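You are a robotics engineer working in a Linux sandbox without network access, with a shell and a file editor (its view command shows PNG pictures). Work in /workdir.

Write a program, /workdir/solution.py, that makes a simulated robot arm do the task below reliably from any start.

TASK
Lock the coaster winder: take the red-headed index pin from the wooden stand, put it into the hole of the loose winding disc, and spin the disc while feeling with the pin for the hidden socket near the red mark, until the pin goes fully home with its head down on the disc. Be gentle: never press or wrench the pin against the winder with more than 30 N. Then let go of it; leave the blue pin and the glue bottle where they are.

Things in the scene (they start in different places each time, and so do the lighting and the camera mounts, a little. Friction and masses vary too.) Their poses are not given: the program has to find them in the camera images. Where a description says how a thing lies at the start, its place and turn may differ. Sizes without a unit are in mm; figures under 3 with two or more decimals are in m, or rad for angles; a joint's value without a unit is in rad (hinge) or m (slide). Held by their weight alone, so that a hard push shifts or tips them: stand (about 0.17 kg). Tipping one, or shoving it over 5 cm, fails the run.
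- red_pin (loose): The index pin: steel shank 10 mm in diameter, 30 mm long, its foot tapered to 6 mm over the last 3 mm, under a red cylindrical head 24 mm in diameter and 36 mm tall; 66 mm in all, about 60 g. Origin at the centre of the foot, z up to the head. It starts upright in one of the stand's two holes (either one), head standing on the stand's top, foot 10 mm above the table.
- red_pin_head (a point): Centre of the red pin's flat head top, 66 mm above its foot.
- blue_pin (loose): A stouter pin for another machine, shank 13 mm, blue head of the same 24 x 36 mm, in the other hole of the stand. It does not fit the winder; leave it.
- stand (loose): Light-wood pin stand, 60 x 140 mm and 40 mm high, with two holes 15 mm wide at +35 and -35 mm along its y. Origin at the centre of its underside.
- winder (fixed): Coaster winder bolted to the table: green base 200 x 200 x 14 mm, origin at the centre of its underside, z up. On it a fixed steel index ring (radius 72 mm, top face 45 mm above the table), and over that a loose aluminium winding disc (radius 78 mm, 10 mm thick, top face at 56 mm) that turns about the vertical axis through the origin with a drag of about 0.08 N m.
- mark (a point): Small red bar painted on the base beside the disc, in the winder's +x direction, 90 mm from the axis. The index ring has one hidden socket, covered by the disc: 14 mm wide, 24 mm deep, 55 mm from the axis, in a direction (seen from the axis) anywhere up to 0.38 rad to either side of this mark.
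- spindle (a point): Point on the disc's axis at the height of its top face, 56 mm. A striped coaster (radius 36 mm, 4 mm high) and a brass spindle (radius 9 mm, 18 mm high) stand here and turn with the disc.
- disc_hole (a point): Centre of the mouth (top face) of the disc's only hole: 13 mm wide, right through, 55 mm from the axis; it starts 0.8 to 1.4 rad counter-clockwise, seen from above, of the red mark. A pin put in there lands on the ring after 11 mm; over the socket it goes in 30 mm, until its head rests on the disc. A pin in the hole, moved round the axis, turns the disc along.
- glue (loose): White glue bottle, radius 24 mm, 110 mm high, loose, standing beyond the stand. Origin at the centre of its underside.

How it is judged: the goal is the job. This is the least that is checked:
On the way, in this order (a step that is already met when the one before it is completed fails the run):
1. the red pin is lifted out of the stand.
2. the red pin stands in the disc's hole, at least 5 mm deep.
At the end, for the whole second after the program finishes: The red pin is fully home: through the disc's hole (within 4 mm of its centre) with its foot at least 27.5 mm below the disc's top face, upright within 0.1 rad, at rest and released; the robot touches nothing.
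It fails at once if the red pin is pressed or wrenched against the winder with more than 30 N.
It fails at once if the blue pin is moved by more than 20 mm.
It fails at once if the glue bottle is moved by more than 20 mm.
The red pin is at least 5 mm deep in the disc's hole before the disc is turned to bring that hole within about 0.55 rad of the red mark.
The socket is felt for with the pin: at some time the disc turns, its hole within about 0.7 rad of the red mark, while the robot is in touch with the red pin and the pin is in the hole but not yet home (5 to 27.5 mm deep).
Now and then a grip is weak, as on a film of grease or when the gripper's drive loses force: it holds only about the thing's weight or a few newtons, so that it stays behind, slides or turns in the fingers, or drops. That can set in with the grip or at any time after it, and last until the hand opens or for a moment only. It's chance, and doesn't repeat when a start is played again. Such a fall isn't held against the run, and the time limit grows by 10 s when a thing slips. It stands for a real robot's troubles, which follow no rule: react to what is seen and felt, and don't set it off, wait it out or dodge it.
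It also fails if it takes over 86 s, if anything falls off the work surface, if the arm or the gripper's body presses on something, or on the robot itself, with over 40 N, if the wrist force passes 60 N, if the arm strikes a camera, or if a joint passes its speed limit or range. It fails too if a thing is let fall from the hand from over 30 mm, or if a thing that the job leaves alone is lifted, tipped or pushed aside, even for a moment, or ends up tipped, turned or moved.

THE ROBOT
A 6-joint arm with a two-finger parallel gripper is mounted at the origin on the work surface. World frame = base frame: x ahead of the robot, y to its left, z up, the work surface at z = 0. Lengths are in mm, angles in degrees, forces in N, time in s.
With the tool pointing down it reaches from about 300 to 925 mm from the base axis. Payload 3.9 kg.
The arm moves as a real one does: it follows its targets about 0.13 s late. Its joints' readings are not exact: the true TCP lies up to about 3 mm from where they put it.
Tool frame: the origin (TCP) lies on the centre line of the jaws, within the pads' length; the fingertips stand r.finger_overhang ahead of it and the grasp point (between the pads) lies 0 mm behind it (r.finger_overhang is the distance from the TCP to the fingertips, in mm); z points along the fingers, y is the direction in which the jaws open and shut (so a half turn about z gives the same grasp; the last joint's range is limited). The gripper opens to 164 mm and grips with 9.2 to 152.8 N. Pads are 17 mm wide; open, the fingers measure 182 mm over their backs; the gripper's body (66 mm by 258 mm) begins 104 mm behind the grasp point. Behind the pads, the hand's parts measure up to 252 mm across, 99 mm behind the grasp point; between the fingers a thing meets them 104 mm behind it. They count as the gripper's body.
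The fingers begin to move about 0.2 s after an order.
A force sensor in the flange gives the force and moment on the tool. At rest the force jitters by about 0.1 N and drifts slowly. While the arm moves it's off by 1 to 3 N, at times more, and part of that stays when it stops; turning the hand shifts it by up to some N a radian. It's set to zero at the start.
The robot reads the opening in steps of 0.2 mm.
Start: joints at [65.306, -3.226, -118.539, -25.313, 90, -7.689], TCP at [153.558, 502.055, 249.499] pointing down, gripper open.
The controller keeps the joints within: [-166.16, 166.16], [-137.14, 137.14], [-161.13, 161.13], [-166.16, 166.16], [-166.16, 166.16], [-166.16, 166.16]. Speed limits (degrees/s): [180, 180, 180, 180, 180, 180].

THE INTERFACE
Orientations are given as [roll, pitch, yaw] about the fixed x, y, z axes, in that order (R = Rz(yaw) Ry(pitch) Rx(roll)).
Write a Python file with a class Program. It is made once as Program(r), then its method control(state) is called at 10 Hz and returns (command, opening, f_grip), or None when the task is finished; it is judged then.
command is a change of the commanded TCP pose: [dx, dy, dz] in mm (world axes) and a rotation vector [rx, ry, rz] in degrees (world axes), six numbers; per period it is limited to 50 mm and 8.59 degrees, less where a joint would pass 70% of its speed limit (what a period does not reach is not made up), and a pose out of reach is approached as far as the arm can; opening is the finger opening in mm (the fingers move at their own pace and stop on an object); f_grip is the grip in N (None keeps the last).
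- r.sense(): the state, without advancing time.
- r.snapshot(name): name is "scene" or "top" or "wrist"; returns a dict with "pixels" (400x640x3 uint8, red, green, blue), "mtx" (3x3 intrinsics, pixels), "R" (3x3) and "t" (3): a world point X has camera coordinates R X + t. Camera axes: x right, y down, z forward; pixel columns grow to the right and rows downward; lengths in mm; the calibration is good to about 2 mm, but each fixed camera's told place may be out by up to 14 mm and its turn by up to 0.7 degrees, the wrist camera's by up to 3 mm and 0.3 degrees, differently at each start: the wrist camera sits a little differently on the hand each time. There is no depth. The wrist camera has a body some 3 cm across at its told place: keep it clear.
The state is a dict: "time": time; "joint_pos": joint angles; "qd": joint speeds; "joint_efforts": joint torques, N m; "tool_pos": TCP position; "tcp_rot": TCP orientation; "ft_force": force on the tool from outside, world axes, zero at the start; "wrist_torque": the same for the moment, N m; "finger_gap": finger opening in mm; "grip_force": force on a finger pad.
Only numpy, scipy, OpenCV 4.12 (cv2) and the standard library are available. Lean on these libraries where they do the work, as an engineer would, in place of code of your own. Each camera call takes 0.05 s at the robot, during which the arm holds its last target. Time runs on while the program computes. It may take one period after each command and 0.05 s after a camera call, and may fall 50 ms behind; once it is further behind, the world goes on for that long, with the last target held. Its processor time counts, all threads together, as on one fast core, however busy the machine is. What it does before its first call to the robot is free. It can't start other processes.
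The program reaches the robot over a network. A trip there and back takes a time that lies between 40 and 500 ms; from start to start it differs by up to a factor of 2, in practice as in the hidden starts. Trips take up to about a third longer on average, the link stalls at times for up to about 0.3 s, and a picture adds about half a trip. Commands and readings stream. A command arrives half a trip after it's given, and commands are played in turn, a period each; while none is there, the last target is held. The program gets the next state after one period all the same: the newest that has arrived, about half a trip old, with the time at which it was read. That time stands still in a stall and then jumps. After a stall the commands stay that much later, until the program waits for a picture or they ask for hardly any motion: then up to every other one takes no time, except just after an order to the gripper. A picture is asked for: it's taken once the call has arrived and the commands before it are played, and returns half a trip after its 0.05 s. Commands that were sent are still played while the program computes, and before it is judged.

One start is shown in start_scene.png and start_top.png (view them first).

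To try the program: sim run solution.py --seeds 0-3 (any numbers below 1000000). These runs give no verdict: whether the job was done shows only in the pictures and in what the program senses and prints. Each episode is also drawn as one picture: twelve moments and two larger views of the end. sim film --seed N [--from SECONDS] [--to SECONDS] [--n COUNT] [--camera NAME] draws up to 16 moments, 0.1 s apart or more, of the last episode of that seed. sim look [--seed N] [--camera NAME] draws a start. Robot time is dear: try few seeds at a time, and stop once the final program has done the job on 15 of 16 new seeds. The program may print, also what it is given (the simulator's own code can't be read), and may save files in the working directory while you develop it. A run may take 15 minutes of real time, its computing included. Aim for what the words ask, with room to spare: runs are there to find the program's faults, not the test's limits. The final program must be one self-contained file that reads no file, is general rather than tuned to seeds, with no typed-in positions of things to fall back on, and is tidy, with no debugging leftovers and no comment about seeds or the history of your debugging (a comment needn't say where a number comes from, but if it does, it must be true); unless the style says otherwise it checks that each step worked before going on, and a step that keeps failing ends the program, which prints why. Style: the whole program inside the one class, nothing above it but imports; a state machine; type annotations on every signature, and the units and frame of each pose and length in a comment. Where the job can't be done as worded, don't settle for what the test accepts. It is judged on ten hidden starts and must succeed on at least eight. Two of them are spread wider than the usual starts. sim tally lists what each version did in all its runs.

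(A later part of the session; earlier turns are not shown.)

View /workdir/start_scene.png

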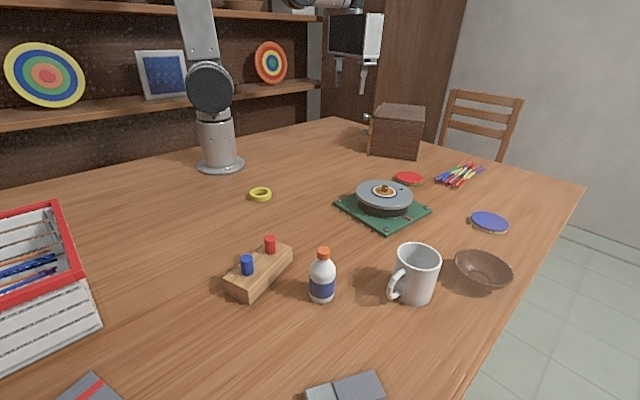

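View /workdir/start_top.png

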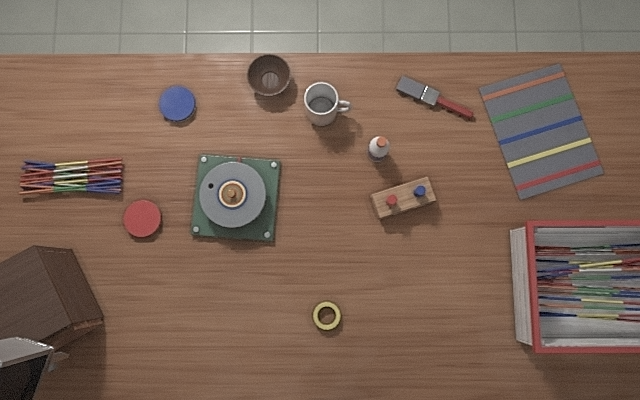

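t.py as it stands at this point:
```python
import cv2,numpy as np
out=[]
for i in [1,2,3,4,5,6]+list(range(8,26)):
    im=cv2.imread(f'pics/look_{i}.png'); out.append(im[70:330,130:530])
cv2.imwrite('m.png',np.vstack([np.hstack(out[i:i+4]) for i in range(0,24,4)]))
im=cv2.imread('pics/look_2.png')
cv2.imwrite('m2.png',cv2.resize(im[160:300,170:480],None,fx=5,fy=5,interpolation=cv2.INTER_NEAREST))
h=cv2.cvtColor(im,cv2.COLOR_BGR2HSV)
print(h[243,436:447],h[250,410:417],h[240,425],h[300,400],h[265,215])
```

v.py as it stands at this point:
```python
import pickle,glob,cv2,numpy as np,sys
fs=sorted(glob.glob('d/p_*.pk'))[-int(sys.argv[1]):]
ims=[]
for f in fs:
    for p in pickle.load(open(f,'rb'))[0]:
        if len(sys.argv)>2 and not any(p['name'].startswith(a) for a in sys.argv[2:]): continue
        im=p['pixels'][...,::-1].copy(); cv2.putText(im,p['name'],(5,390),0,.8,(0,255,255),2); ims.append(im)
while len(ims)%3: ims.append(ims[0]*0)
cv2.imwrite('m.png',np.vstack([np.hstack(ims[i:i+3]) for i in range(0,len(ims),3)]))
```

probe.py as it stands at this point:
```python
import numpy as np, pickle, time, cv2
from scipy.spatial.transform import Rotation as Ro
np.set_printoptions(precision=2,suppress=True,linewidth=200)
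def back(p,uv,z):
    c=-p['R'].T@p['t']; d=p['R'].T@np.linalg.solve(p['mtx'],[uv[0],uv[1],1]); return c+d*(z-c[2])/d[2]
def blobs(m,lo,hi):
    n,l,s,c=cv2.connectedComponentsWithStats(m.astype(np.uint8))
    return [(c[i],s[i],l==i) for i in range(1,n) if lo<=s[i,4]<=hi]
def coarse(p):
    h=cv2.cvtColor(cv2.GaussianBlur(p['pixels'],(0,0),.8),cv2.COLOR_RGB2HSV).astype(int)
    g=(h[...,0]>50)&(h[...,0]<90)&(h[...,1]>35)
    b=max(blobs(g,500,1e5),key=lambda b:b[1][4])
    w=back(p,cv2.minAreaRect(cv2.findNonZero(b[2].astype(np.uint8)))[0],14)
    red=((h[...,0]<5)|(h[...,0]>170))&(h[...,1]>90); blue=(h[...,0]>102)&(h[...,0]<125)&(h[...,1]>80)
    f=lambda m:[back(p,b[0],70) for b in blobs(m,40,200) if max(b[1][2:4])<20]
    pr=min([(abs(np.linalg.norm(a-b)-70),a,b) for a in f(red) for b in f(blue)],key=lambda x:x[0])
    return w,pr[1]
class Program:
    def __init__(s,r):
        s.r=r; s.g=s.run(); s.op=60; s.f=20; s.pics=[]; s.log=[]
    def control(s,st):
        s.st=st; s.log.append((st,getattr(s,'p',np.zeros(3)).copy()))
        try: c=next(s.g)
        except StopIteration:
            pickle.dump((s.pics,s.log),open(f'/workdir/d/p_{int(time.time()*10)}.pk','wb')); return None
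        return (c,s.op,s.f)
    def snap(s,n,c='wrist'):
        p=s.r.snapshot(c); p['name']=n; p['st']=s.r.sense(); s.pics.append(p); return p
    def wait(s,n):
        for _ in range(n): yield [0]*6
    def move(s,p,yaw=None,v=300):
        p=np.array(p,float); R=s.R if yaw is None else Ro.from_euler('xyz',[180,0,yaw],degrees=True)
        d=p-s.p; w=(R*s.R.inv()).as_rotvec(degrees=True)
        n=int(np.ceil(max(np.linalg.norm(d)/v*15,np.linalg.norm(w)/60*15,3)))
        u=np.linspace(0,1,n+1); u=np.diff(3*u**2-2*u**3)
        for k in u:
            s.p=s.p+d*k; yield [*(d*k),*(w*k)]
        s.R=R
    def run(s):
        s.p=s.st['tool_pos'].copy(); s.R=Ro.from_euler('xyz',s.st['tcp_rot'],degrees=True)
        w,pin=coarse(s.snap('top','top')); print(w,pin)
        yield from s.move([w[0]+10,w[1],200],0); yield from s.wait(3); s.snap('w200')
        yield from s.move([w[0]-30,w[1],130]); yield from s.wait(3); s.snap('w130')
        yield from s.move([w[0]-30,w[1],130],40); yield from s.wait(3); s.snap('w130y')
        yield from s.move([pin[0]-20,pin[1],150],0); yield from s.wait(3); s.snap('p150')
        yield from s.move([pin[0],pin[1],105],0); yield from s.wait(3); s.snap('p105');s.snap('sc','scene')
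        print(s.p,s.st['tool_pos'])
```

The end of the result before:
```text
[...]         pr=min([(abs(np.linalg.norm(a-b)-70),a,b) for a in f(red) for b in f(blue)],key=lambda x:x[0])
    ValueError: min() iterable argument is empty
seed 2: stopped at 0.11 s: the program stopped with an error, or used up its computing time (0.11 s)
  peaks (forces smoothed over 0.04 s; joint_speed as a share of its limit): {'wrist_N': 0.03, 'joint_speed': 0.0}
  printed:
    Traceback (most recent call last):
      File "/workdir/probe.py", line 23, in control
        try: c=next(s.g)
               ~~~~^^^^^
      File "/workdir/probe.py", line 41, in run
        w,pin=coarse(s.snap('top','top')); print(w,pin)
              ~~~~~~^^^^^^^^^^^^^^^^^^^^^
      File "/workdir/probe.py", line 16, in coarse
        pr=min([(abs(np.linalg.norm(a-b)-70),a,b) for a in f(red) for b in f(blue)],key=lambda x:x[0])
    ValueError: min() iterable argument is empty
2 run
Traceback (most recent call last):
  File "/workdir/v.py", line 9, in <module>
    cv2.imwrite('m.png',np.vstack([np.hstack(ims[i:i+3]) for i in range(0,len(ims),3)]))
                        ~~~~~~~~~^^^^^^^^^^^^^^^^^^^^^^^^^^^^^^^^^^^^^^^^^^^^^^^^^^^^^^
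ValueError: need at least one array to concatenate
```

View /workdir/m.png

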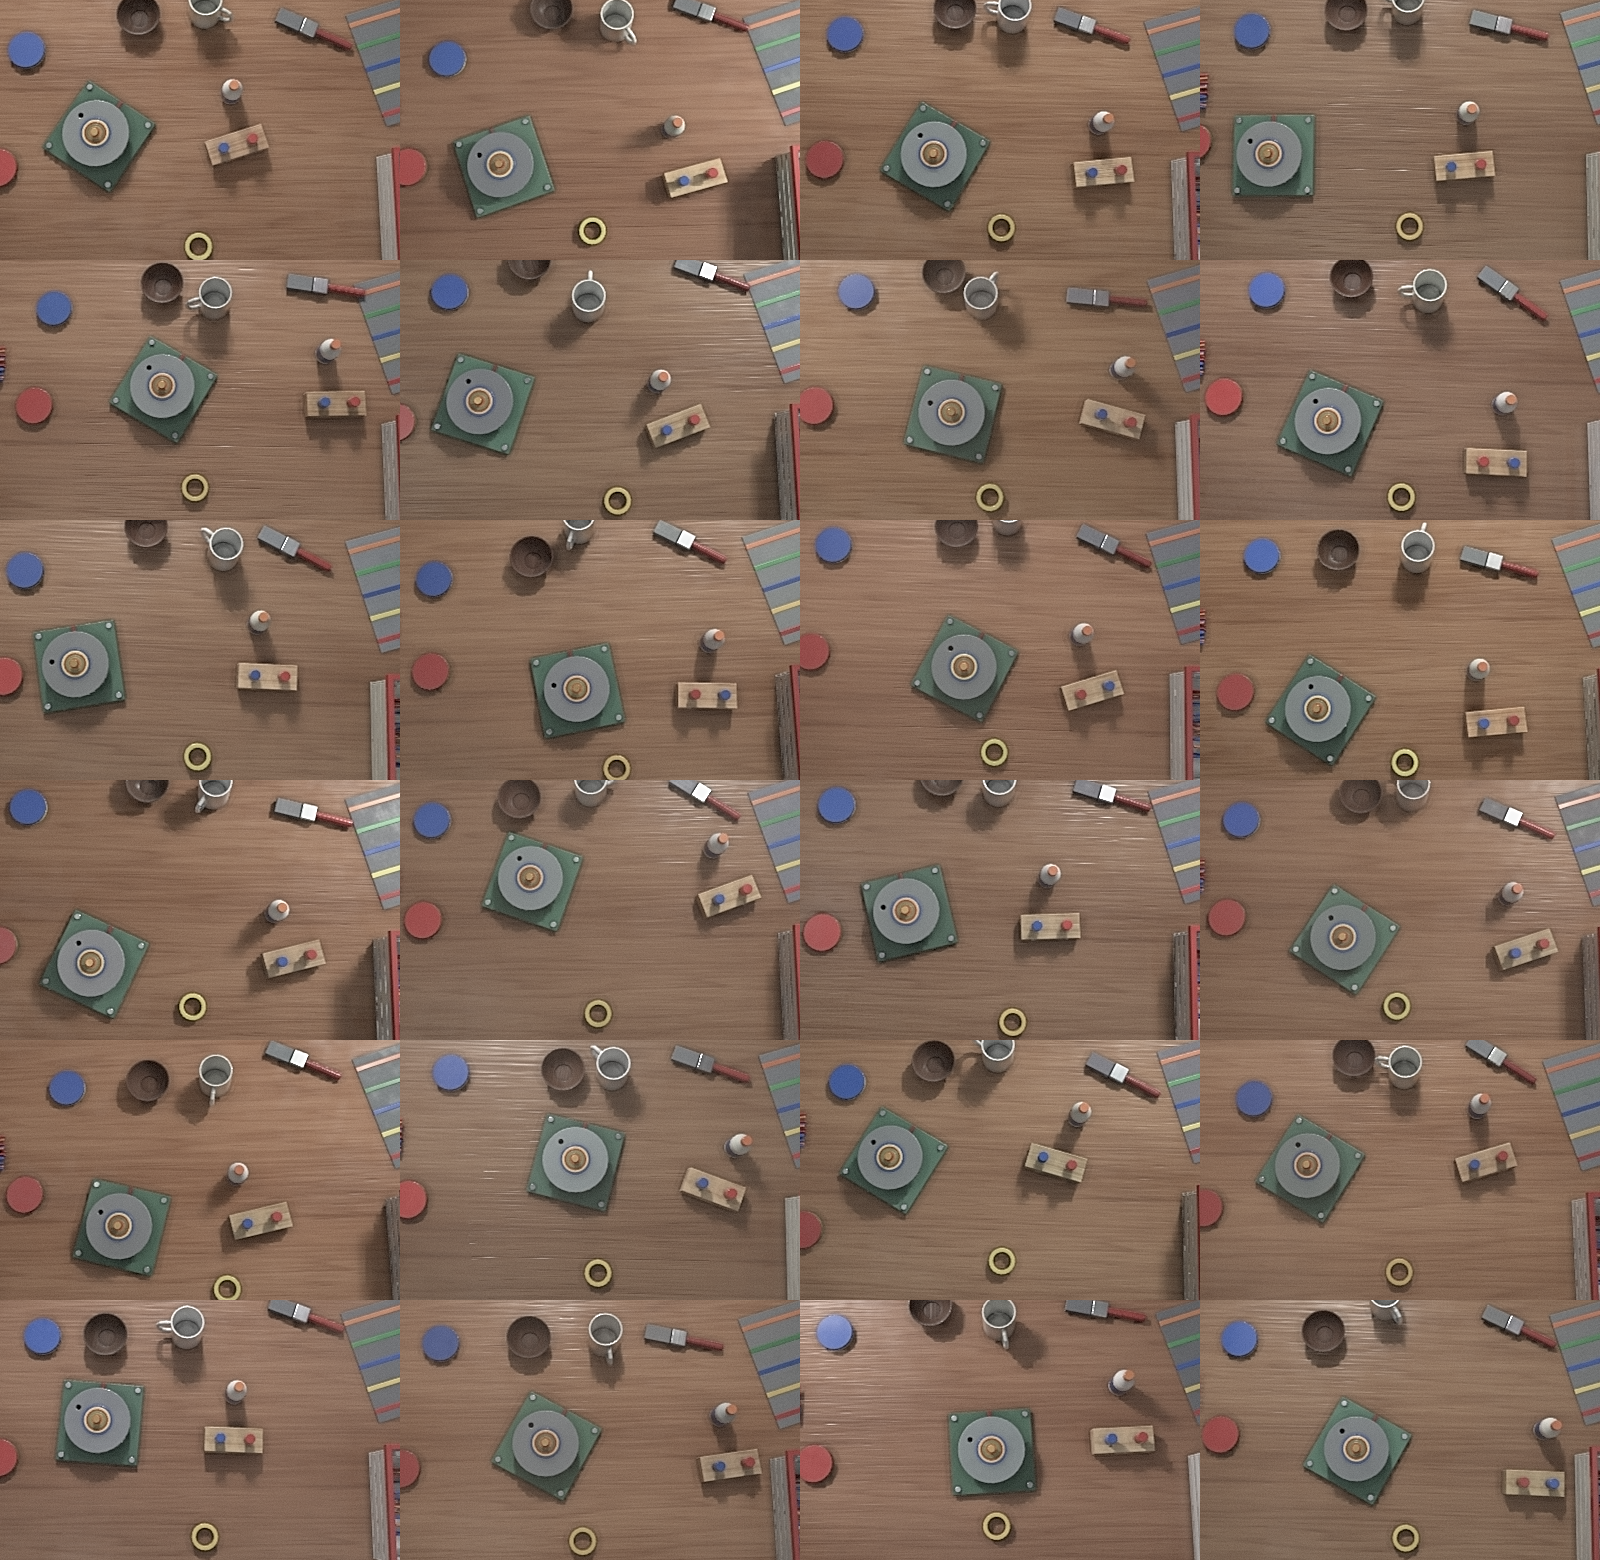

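```bash
cd /workdir; cat > t.py <<'E'
import cv2,numpy as np
from probe import *
P=dict(mtx=np.array([[494.8,0,320],[0,494.8,204],[0,0,1]]),R=np.array([[-0.013,-1,0.001],[-0.991,0.013,-0.133],[0.133,-0.003,-0.991]]),t=np.array([-7.7,550.5,1144.5]))
for i in [1,2,3,4,5,6]+list(range(8,26)):
    P['pixels']=cv2.imread(f'pics/look_{i}.png')[...,::-1].copy()
    h=cv2.cvtColor(cv2.GaussianBlur(P['pixels'],(0,0),.8),cv2.COLOR_RGB2HSV).astype(int)
    red=((h[...,0]<5)|(h[...,0]>170))&(h[...,1]>90); blue=(h[...,0]>102)&(h[...,0]<125)&(h[...,1]>80)
    f=lambda m:[(b[0].round(),b[1][2:]) for b in blobs(m,20,300) if 340<b[0][0]<500 and b[0][1]>150]
    print(i,f(red),f(blue))
    try: print(coarse(P))
    except Exception as e: print(e)
E
python3 t.py
```

```text
1 [(array([382., 208.]), array([ 9,  9, 65], dtype=int32))] [(array([354., 217.]), array([ 6,  7, 38], dtype=int32))]
min() iterable argument is empty
2 [(array([442., 242.]), array([ 9,  8, 52], dtype=int32))] [(array([414., 250.]), array([ 7,  7, 37], dtype=int32))]
min() iterable argument is empty
3 [(array([451., 239.]), array([ 9,  8, 55], dtype=int32))] [(array([422., 242.]), array([ 7,  7, 38], dtype=int32))]
min() iterable argument is empty
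4 [(array([411., 234.]), array([ 8,  8, 53], dtype=int32))] [(array([381., 236.]), array([ 7,  7, 33], dtype=int32))]
min() iterable argument is empty
5 [(array([484., 211.]), array([ 9,  9, 64], dtype=int32))] [(array([455., 211.]), array([ 7,  6, 35], dtype=int32))]
min() iterable argument is empty
6 [(array([424., 229.]), array([ 9,  8, 56], dtype=int32))] [(array([397., 240.]), array([ 8,  6, 38], dtype=int32))]
min() iterable argument is empty
8 [(array([460., 232.]), array([ 9,  8, 56], dtype=int32))] [(array([432., 223.]), array([ 6,  5, 22], dtype=int32))]
max() iterable argument is empty
9 [(array([413., 271.]), array([ 9,  9, 67], dtype=int32))] [(array([444., 272.]), array([ 8,  8, 48], dtype=int32))]
(array([486.41, 131.46,  14.  ]), array([ 387.59, -728.44,   70.  ]))
10 [(array([414., 226.]), array([ 8,  8, 53], dtype=int32))] [(array([385., 224.]), array([ 7,  6, 33], dtype=int32))]
min() iterable argument is empty
11 [(array([425., 244.]), array([ 8,  8, 49], dtype=int32))] [(array([455., 244.]), array([ 7,  6, 32], dtype=int32))]
min() iterable argument is empty
12 [(array([411., 244.]), array([ 8,  7, 46], dtype=int32))] [(array([439., 235.]), array([ 7,  6, 32], dtype=int32))]
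max() iterable argument is empty
13 [(array([443., 270.]), array([ 8,  7, 49], dtype=int32))] [(array([414., 273.]), array([ 8,  7, 42], dtype=int32))]
(array([422.32, 153.65,  14.  ]), array([ 390.4 , -293.96,   70.  ]))
14 [(array([441., 244.]), array([ 9,  8, 58], dtype=int32))] [(array([412., 251.]), array([ 7,  7, 42], dtype=int32))]
(array([437.21, 215.39,  14.  ]), array([ 449.96, -291.34,   70.  ]))
15 [(array([476., 179.]), array([ 8,  8, 55], dtype=int32))] [(array([449., 188.]), array([ 6,  6, 27], dtype=int32))]
min() iterable argument is empty
16 [(array([396., 214.]), array([ 8,  8, 58], dtype=int32))] [(array([367., 215.]), array([ 7,  8, 44], dtype=int32))]
(array([559.22, 182.58,  14.  ]), array([ 519.34, -191.29,   70.  ]))
17 [(array([473., 233.]), array([ 8,  7, 46], dtype=int32))] [(array([446., 242.]), array([ 6,  6, 29], dtype=int32))]
(array([462.2 ,  37.82,  14.  ]), array([ 473.73, -367.05,   70.  ]))
18 [(array([407., 246.]), array([ 8,  8, 53], dtype=int32))] [(array([377., 253.]), array([ 7,  7, 41], dtype=int32))]
(array([427.85, 149.95,  14.  ]), array([ 445.65, -212.05,   70.  ]))
19 [(array([461., 223.]), array([ 9,  9, 62], dtype=int32))] [(array([433., 212.]), array([ 7,  6, 32], dtype=int32))]
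min() iterable argument is empty
20 [(array([401., 195.]), array([ 8,  8, 46], dtype=int32))] [(array([373., 187.]), array([ 8,  9, 57], dtype=int32))]
(array([591.68, 219.48,  14.  ]), array([ 565.48, -204.47,   70.  ]))
21 [(array([432., 186.]), array([ 9,  8, 54], dtype=int32))] [(array([404., 194.]), array([ 6,  6, 30], dtype=int32))]
max() iterable argument is empty
22 [(array([379., 209.]), array([ 8,  9, 55], dtype=int32))] [(array([350., 208.]), array([ 7,  8, 43], dtype=int32))]
(array([584.52, 205.65,  14.  ]), array([ 533.06, -152.39,   70.  ]))
23 [(array([479., 232.]), array([10,  9, 67], dtype=int32))] [(array([450., 236.]), array([ 7,  6, 35], dtype=int32))]
max() iterable argument is empty
24 [(array([472., 207.]), array([10,  9, 66], dtype=int32))] [(array([441., 208.]), array([ 8,  7, 47], dtype=int32))]
(array([511.45, -17.59,  14.  ]), array([ 534.83, -366.61,   70.  ]))
25 [(array([454., 252.]), array([ 8,  7, 45], dtype=int32))] [(array([483., 253.]), array([ 9,  7, 46], dtype=int32))]
(array([515.3 ,  65.84,  14.  ]), array([ 431.58, -319.58,   70.  ]))
```

```bash
cd /workdir; python3 - <<'E'
s=open('probe.py').read()
a=s.index('def coarse'); b=s.index('class Program')
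s=s[:a]+'''def ortho(p,c,half,step,z):
    M=np.array([[step,0,c[0]-half],[0,step,c[1]-half],[0,0,z]])
    H=p['mtx']@(p['R']@M+np.outer(p['t'],[0,0,1]))
    n=int(2*half/step)+1
    return cv2.warpPerspective(p['pixels'],H,(n,n),flags=cv2.INTER_LINEAR|cv2.WARP_INVERSE_MAP).astype(np.float32)
def tint(im):
    r,g,b=cv2.split(im)
    return (r-g-1.5*abs(g-b))/(r+20),(g-np.maximum(r,b))/(g+20),(b-np.maximum(r,g))/(b+20)
def spots(m):
    m=np.maximum(cv2.GaussianBlur(m,(0,0),1.3),0)
    k=cv2.circle(np.zeros((17,17),np.uint8),(8,8),8,1,1)
    s=m-cv2.dilate(m,k)
    v,u=np.nonzero((s>0.05)&(s==cv2.dilate(s,np.ones((9,9)))))
    return [(np.array([a,b])*3.-[100,600],s[b,a]) for a,b in zip(u,v)]
def coarse(p):
    R,G,B=tint(ortho(p,(500,0),600,3,72))
    pr=sorted([(min(sa,sb),sa,sb,np.linalg.norm(a-b),a) for a,sa in spots(R) for b,sb in spots(B) if abs(np.linalg.norm(a-b)-70)<10],key=lambda x:-x[0])
    R,G,B=tint(cv2.GaussianBlur(ortho(p,(500,0),600,3,14),(0,0),.7))
    b=max(blobs(cv2.morphologyEx((G>.03).astype(np.uint8),cv2.MORPH_CLOSE,np.ones((5,5))),300,1e5),key=lambda b:b[1][4])
    rc=cv2.minAreaRect(cv2.findNonZero(b[2].astype(np.uint8)))
    print(np.array(rc[1])*3,[np.array(x[1:4]) for x in pr])
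    return np.array(rc[0])*3-[100,600],pr[0][4]
'''+s[b:]
open('probe.py','w').write(s)
E
sed -i '/h=cv2/d;/red=/d;/f=lambda/d;/print(i,f/d' t.py; python3 t.py
```

```text
[198.19 197.18] [array([ 0.37,  0.27, 68.41])]
(array([553.04, 207.08]), array([ 533., -159.]))
[192.58 193.53] [array([ 0.36,  0.26, 67.68])]
(array([479.15, 196.05]), array([ 452., -294.]))
[194.44 193.95] [array([ 0.37,  0.28, 66.27])]
(array([502.58, 119.36]), array([ 461., -315.]))
[192. 192.] [array([ 0.37,  0.26, 69.26])]
(array([506., 267.]), array([ 476., -222.]))
[193.45 192.42] [array([ 0.38,  0.26, 66.  ])]
(array([567.32,  50.21]), array([ 524., -393.]))
[199.22 197.33] [array([ 0.37,  0.28, 70.23])]
(array([534.8, 245.4]), array([ 485., -255.]))
[194.27 194.27] [array([ 0.34,  0.25, 69.26]), array([ 0.08,  0.05, 65.52])]
(array([507.32,  75.79]), array([ 476., -336.]))
[195.96 196.17] [array([ 0.41,  0.3 , 69.07])]
(array([486.22, 130.74]), array([ 389., -225.]))
[197.44 197.89] [array([ 0.37,  0.26, 66.27]), array([ 0.07,  0.05, 60.07])]
(array([529.21, 255.78]), array([ 491., -231.]))
[194.08 194.22] [array([ 0.35,  0.26, 69.07])]
(array([466.69,  18.51]), array([ 452., -255.]))
[192.49 191.25] [array([ 0.34,  0.26, 68.41])]
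(array([520.74,  47.34]), array([ 452., -222.]))
[191.1  191.26] [array([ 0.35,  0.28, 69.26])]
(array([422.75, 153.87]), array([ 392., -294.]))
[197.47 196.18] [array([ 0.36,  0.28, 67.68])]
(array([438.09, 217.84]), array([ 449., -291.]))
[196.08 195.82] [array([ 0.34,  0.24, 69.26]), array([ 0.06,  0.06, 66.07])]
(array([637.8 , 126.21]), array([ 599., -381.]))
[197.37 195.66] [array([ 0.39,  0.29, 69.  ]), array([ 0.06,  0.07, 63.  ])]
(array([559.44, 183.49]), array([ 518., -192.]))
[191.37 192.2 ] [array([ 0.32,  0.25, 69.26])]
(array([495.5,  96. ]), array([ 473., -366.]))
[192.09 192.82] [array([ 0.36,  0.29, 70.61])]
(array([428.71, 151.32]), array([ 446., -213.]))
[196.73 196.34] [array([ 0.38,  0.26, 68.54])]
(array([584.77,  19.39]), array([ 497., -339.]))
[194.22 193.86] [array([ 0.34,  0.29, 69.26])]
(array([592.85, 220.6 ]), array([ 566., -204.]))
[193.4 192. ] [array([ 0.36,  0.25, 69.26])]
(array([571.57, 179.69]), array([ 587., -276.]))
[196.1  195.56] [array([ 0.37,  0.29, 69.07])]
(array([585.48, 205.23]), array([ 533., -153.]))
[196.39 195.23] [array([ 0.37,  0.25, 66.61])]
(array([528.1 ,  91.39]), array([ 476., -378.]))
[197.47 198.2 ] [array([ 0.37,  0.3 , 69.07])]
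(array([511.36, -18.32]), array([ 536., -363.]))
[195.31 195.31] [array([ 0.31,  0.27, 69.07])]
(array([515.47,  65.32]), array([ 431., -318.]))
```

```bash
cd /workdir; sim run probe.py --seeds 1-2; python3 v.py 2 w p s
```

View /workdir/m.png

```text
seed 1: ran (10.09 s)
  peaks (forces smoothed over 0.04 s; joint_speed as a share of its limit): {'wrist_N': 2.66, 'joint_speed': 0.32}
  printed:
    [195.43 197.33] [array([ 0.36,  0.27, 68.41])]
    [467.3 224.1] [ 437. -273.]
    [ 437. -273.  105.] [ 437.07 -273.27  106.2 ]
seed 2: ran (10.39 s)
  peaks (forces smoothed over 0.04 s; joint_speed as a share of its limit): {'wrist_N': 2.66, 'joint_speed': 0.32}
  printed:
    [198.57 198.18] [array([ 0.38,  0.28, 69.58])]
    [503.48 123.  ] [ 473. -324.]
    [ 473. -324.  105.] [ 473.04 -324.23  106.17]
seed 1 drawn, picture: /workdir/pics/film_5_1.png
seed 2 drawn, picture: /workdir/pics/film_5_2.png
2 run
```

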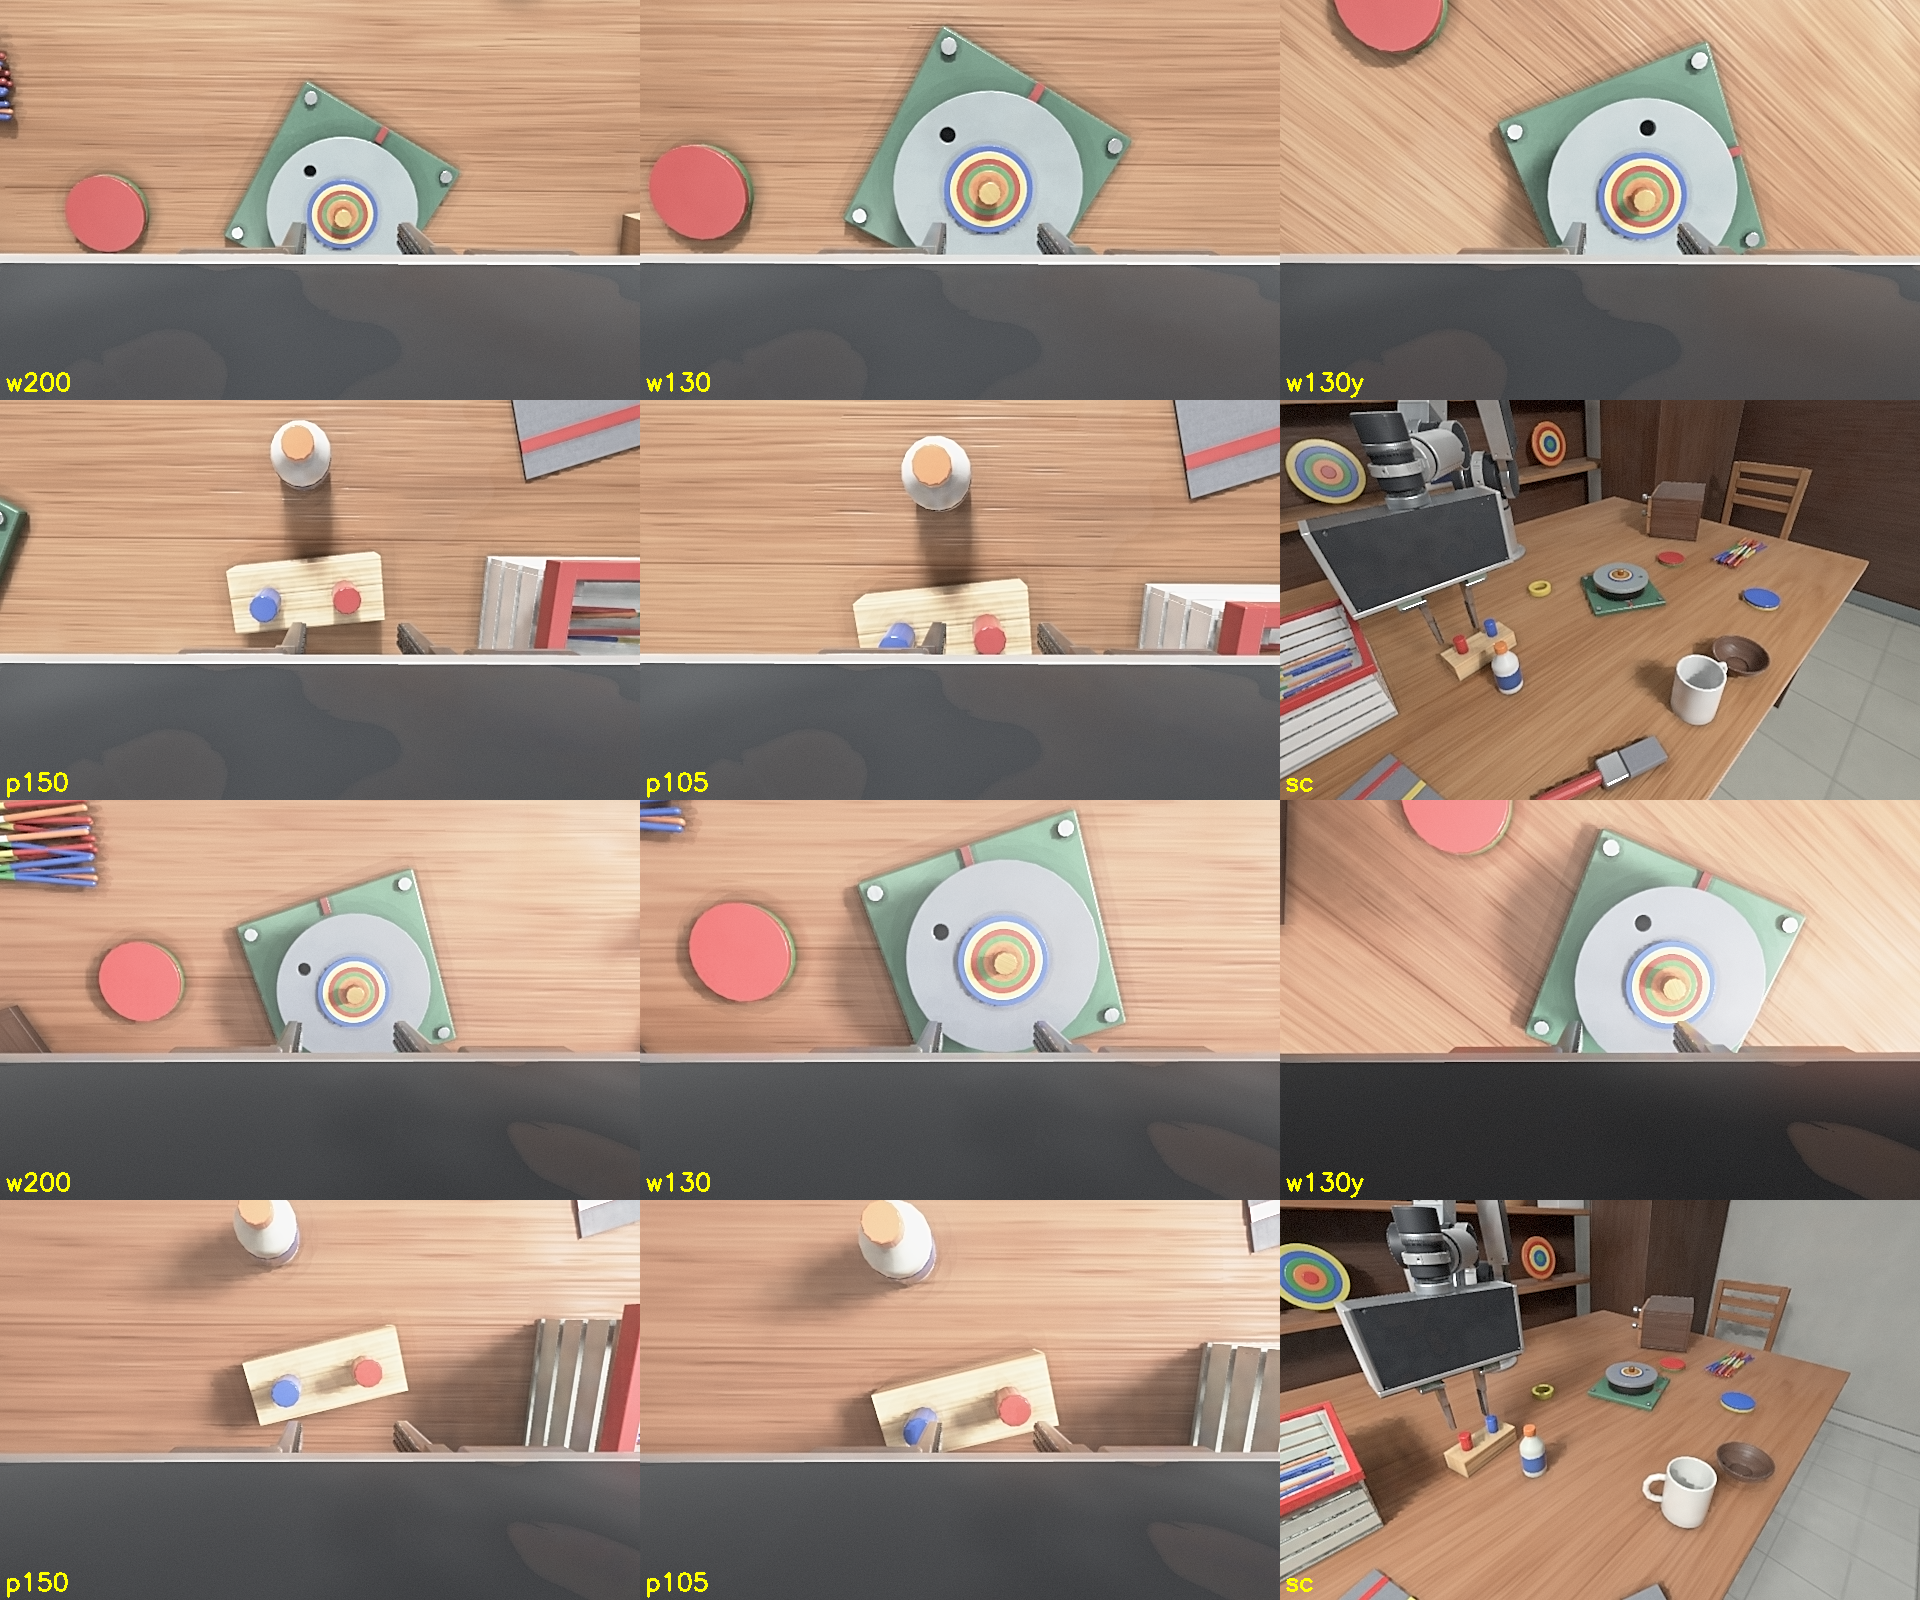

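```bash
cd /workdir; cat > t.py <<'E'
import pickle,glob,cv2,numpy as np
from probe import *
rows=[]
for f,cs in zip(sorted(glob.glob('d/p_*.pk')),[[(346,198),(349,222),(308,134)],[(368,172),(374,208),(301,131)]]):
    P={p['name']:p for p in pickle.load(open(f,'rb'))[0]}
    r=[]
    for n,(u,v) in zip(['p150','p105','w130'],cs):
        im=P[n]['pixels'][v-30:v+30,u-30:u+30]
        r.append(cv2.resize(im[...,::-1],None,fx=6,fy=6,interpolation=0))
        if n!='w130':
            t=tint(im.astype(np.float32))[0]
            r.append(cv2.resize(cv2.cvtColor(np.clip(t*400+80,0,255).astype(np.uint8),8),None,fx=6,fy=6,interpolation=0))
    rows.append(np.hstack(r))
    for n in P:
        p=P[n]
        if n[0] in 'wp':
            st=p['st'];R=Ro.from_euler('xyz',st['tcp_rot'],degrees=True).as_matrix();print(n,R.T@(-p['R'].T@p['t']-st['tool_pos']),p['mtx'][[0,0,1],[0,2,2]],st['tool_pos'],st['time'])
cv2.imwrite('m.png',np.vstack(rows))
E
python3 t.py
```

View /workdir/m.png

```text
w200 [  72.46  -22.01 -221.38] [367.7  317.83 196.22] [513.58 123.53 200.49] 3.2
w130 [  72.68  -21.9  -221.58] [367.7  317.83 196.22] [474.23 123.13 130.96] 4.1167
w130y [  72.51  -21.97 -221.35] [367.7  317.83 196.22] [473.8  123.38 130.61] 5.5333
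p150 [  72.5   -22.08 -221.37] [367.7  317.83 196.22] [ 453.17 -323.5   150.44] 8.25
p105 [  72.42  -21.83 -221.45] [367.7  317.83 196.22] [ 473.36 -324.07  106.04] 8.9583
w200 [  72.45  -22.03 -221.37] [367.7  317.83 196.22] [477.33 224.59 200.49] 2.7
w130 [  72.72  -21.9  -221.55] [367.7  317.83 196.22] [438.04 224.42 130.98] 3.6167
w130y [  72.54  -21.93 -221.4 ] [367.7  317.83 196.22] [437.49 224.48 130.53] 5.0333
p150 [  72.49  -22.02 -221.38] [367.7  317.83 196.22] [ 417.18 -272.43  150.44] 7.95
p105 [  72.44  -21.83 -221.46] [367.7  317.83 196.22] [ 437.34 -273.1   106.02] 8.6583
```

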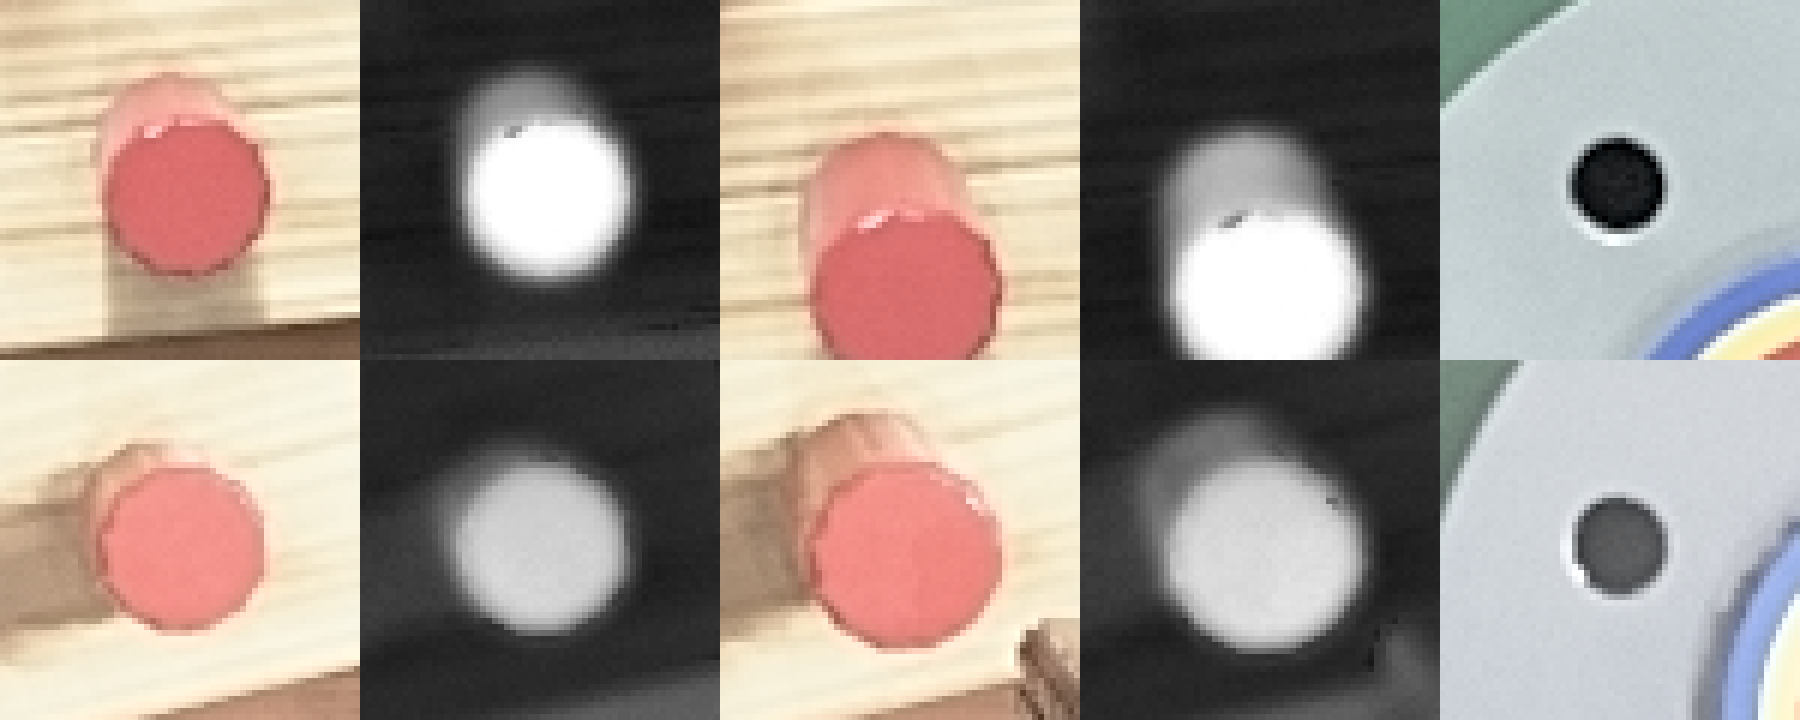

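```bash
cd /workdir; python3 - <<'E'
s=open('probe.py').read()
a=s.index('class Program')
s=s[:a]+'''from scipy.optimize import least_squares
def proj(p,X):
    q=(X@p['R'].T+p['t'])@p['mtx'].T
    return q[...,:2]/q[...,2:]
def rim(p,f,c,r,w,maxrow=250):
    a=np.linspace(0,2*np.pi,72,endpoint=False); d=np.c_[np.cos(a),np.sin(a),0*a]
    c=np.array(c,float)
    for ww in (w,min(w,2.5)):
        rr=r+np.linspace(-ww,ww,41)
        uv=proj(p,c+d[:,None]*rr[None,:,None]).astype(np.float32)
        v=cv2.remap(f,uv[...,0],uv[...,1],cv2.INTER_CUBIC)
        g=v[:,:-2]-v[:,2:]; k=g.argmax(1)
        ok=(uv[...,1].max(1)<maxrow)&(k>0)&(k<38)
        pts=(c+d*rr[k+1,None])[ok,:2]
        s=least_squares(lambda x:np.linalg.norm(pts-x[:2],axis=1)-x[2],[*c[:2],r],loss='cauchy',f_scale=.3)
        c[:2]=s.x[:2]
    return c,s.x[2],(abs(s.fun)<.6).sum()
def winder(p,w):
    im=ortho(p,w,130,1,56); R,G,B=tint(im)
    # coaster blue ring
    k=cv2.circle(np.zeros((81,81),np.float32),(40,40),34,1,3)
    sc=cv2.filter2D(np.clip(B,0,.3),-1,k); c=np.array(cv2.minMaxLoc(sc)[3])+w[:2]-130
    I=p['pixels'].astype(np.float32); R,G,B=tint(I)
    c,r,n=rim(p,I[...,2],[*c,56],78,5)
    a=np.radians(np.arange(360)); X=c+55*np.c_[np.cos(a),np.sin(a),0*a]
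    uv=proj(p,X).astype(np.float32); v=cv2.remap(cv2.GaussianBlur(I[...,1],(0,0),3),uv[None,:,0],uv[None,:,1],1)[0]; v[uv[:,1]>215]=999
    h,rh,nh=rim(p,-I[...,1],X[v.argmin()],6.5,4)
    X=c*[1,1,0]+[0,0,14]+92*np.c_[np.cos(a),np.sin(a),0*a]
    uv=proj(p,X).astype(np.float32); v=cv2.remap(cv2.GaussianBlur(R,(0,0),2),uv[None,:,0],uv[None,:,1],1)[0]; v[uv[:,1]>215]=-9
    print('disc',c,round(r,2),n,'hole',h,round(rh,2),nh,'R',np.linalg.norm(h-c).round(2),'mark',v.argmax(),v.max(),'hole ang',np.degrees(np.arctan2(*(h-c)[1::-1])))
    return c,h,a[v.argmax()]
def head(p,w,z=76):
    R=tint(ortho(p,w,40,1,z))[0]
    k=cv2.circle(np.zeros((25,25),np.float32),(12,12),11,1,-1)
    c=np.array(cv2.minMaxLoc(cv2.filter2D(R,-1,k))[3])+w[:2]-40
    o=rim(p,tint(p['pixels'].astype(np.float32))[0],[*c,z],12,4); print('head',o)
    return o[0]
'''+s[a:]
a=s.index("        yield from s.move([w[0]+10")
s=s[:a]+'''        yield from s.move([w[0]-35,w[1],130],0); yield from s.wait(3); c,h,m=winder(s.snap('w130'),w)
        yaw=(np.degrees(m)+180)%360-180
        ex=np.array([np.cos(m),np.sin(m),0])
        yield from s.move(c-35*ex+[0,0,74],yaw); yield from s.wait(3); c,h,m=winder(s.snap('w130b'),w)
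        yield from s.move(np.r_[pin,150]-25*ex); yield from s.wait(3); pin=head(s.snap('p150'),pin)
        s.op=50
        yield from s.move(pin+[0,0,30]-12*ex); yield from s.wait(3); pin=head(s.snap('p106'),pin)
        yield from s.move(pin+[0,0,20]); yield from s.move(pin-[0,0,17],v=80); yield from s.wait(2)
        s.snap('pre'); s.op=0; s.f=25
        yield from s.wait(10); s.snap('grip')
        yield from s.move(s.p+[0,0,55],v=100); yield from s.wait(3); p=s.snap('lift'); s.snap('sc','scene')
        yield from s.move(h+[0,0,49+15]-20*ex); yield from s.wait(4); s.snap('over')
        yield from s.move(h+[0,0,49+5]); yield from s.wait(4); s.snap('over2')
        f0=s.st['ft_force'].copy()
        def pr(): print(round(s.st['time'],2),s.p-h,s.st['tool_pos']-h,s.st['ft_force']-f0,s.st['wrist_torque'],s.st['finger_gap'],round(s.st['grip_force'],1))
        while (s.st['ft_force']-f0)[2]<4 and s.p[2]>88:
            dz=-.5 if s.p[2]>98 else -.15
            s.p[2]+=dz; pr(); yield [0,0,dz,0,0,0]
        for i in range(15): pr(); yield [0]*6
        s.snap('in')
        a=np.arctan2(*(h-c)[1::-1]); m=(m-a+np.pi)%(2*np.pi)-np.pi+a
        while a>m-.45 and np.linalg.norm(s.st['ft_force']-f0)<20:
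            a-=1./55; q=np.r_[c[:2]+55*np.array([np.cos(a),np.sin(a)]),s.p[2]]; d=q-s.p; s.p=q; print(round(a-m,2),end=' ');pr(); yield [*d,0,0,0]
        s.snap('end')
'''
open('probe.py','w').write(s)
E
cat > t.py <<'E'
import pickle,glob,cv2,numpy as np
from probe import *
for f in sorted(glob.glob('d/p_*.pk')):
    P={p['name']:p for p in pickle.load(open(f,'rb'))[0]}
    w,pin=coarse(P['top'])
    for n in ('w200','w130','w130y'): winder(P[n],w)
    for n in ('p150','p105'): head(P[n],pin)
E
python3 t.py
```

```text
[198.57 198.18] [array([ 0.38,  0.28, 69.58])]
disc [490.29 121.17  56.  ] 77.7 45 hole [534.1  153.84  56.  ] 5.75 69 R 54.64 mark 330 0.32769006 hole ang 36.71495681153165
disc [489.95 120.75  56.  ] 77.73 50 hole [533.9  153.52  56.  ] 6.05 71 R 54.82 mark 330 0.36570197 hole ang 36.70948151207945
disc [490.6  118.77  56.  ] 77.8 49 hole [534.54 151.7   56.  ] 6.23 72 R 54.91 mark 330 0.2814157 hole ang 36.85045465342603
head (array([ 458.87, -325.15,   76.  ]), np.float64(11.348135499828848), np.int64(58))
head (array([ 458.64, -325.05,   76.  ]), np.float64(11.311464143213204), np.int64(33))
[195.43 197.33] [array([ 0.36,  0.27, 68.41])]
disc [476.21 210.99  56.  ] 78.08 51 hole [499.6  260.73  56.  ] 6.26 70 R 54.97 mark 18 0.19501291 hole ang 64.81452116468948
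disc [476.7  210.55  56.  ] 77.83 61 hole [500.   260.26  56.  ] 6.29 71 R 54.9 mark 18 0.22647935 hole ang 64.88554600717383
disc [475.49 208.28  56.  ] 77.88 50 hole [498.6  258.16  56.  ] 6.45 72 R 54.98 mark 18 0.24410066 hole ang 65.136671693594
head (array([ 445.57, -290.88,   76.  ]), np.float64(11.516676282184564), np.int64(69))
head (array([ 445.81, -291.05,   76.  ]), np.float64(11.583699255363525), np.int64(68))
```

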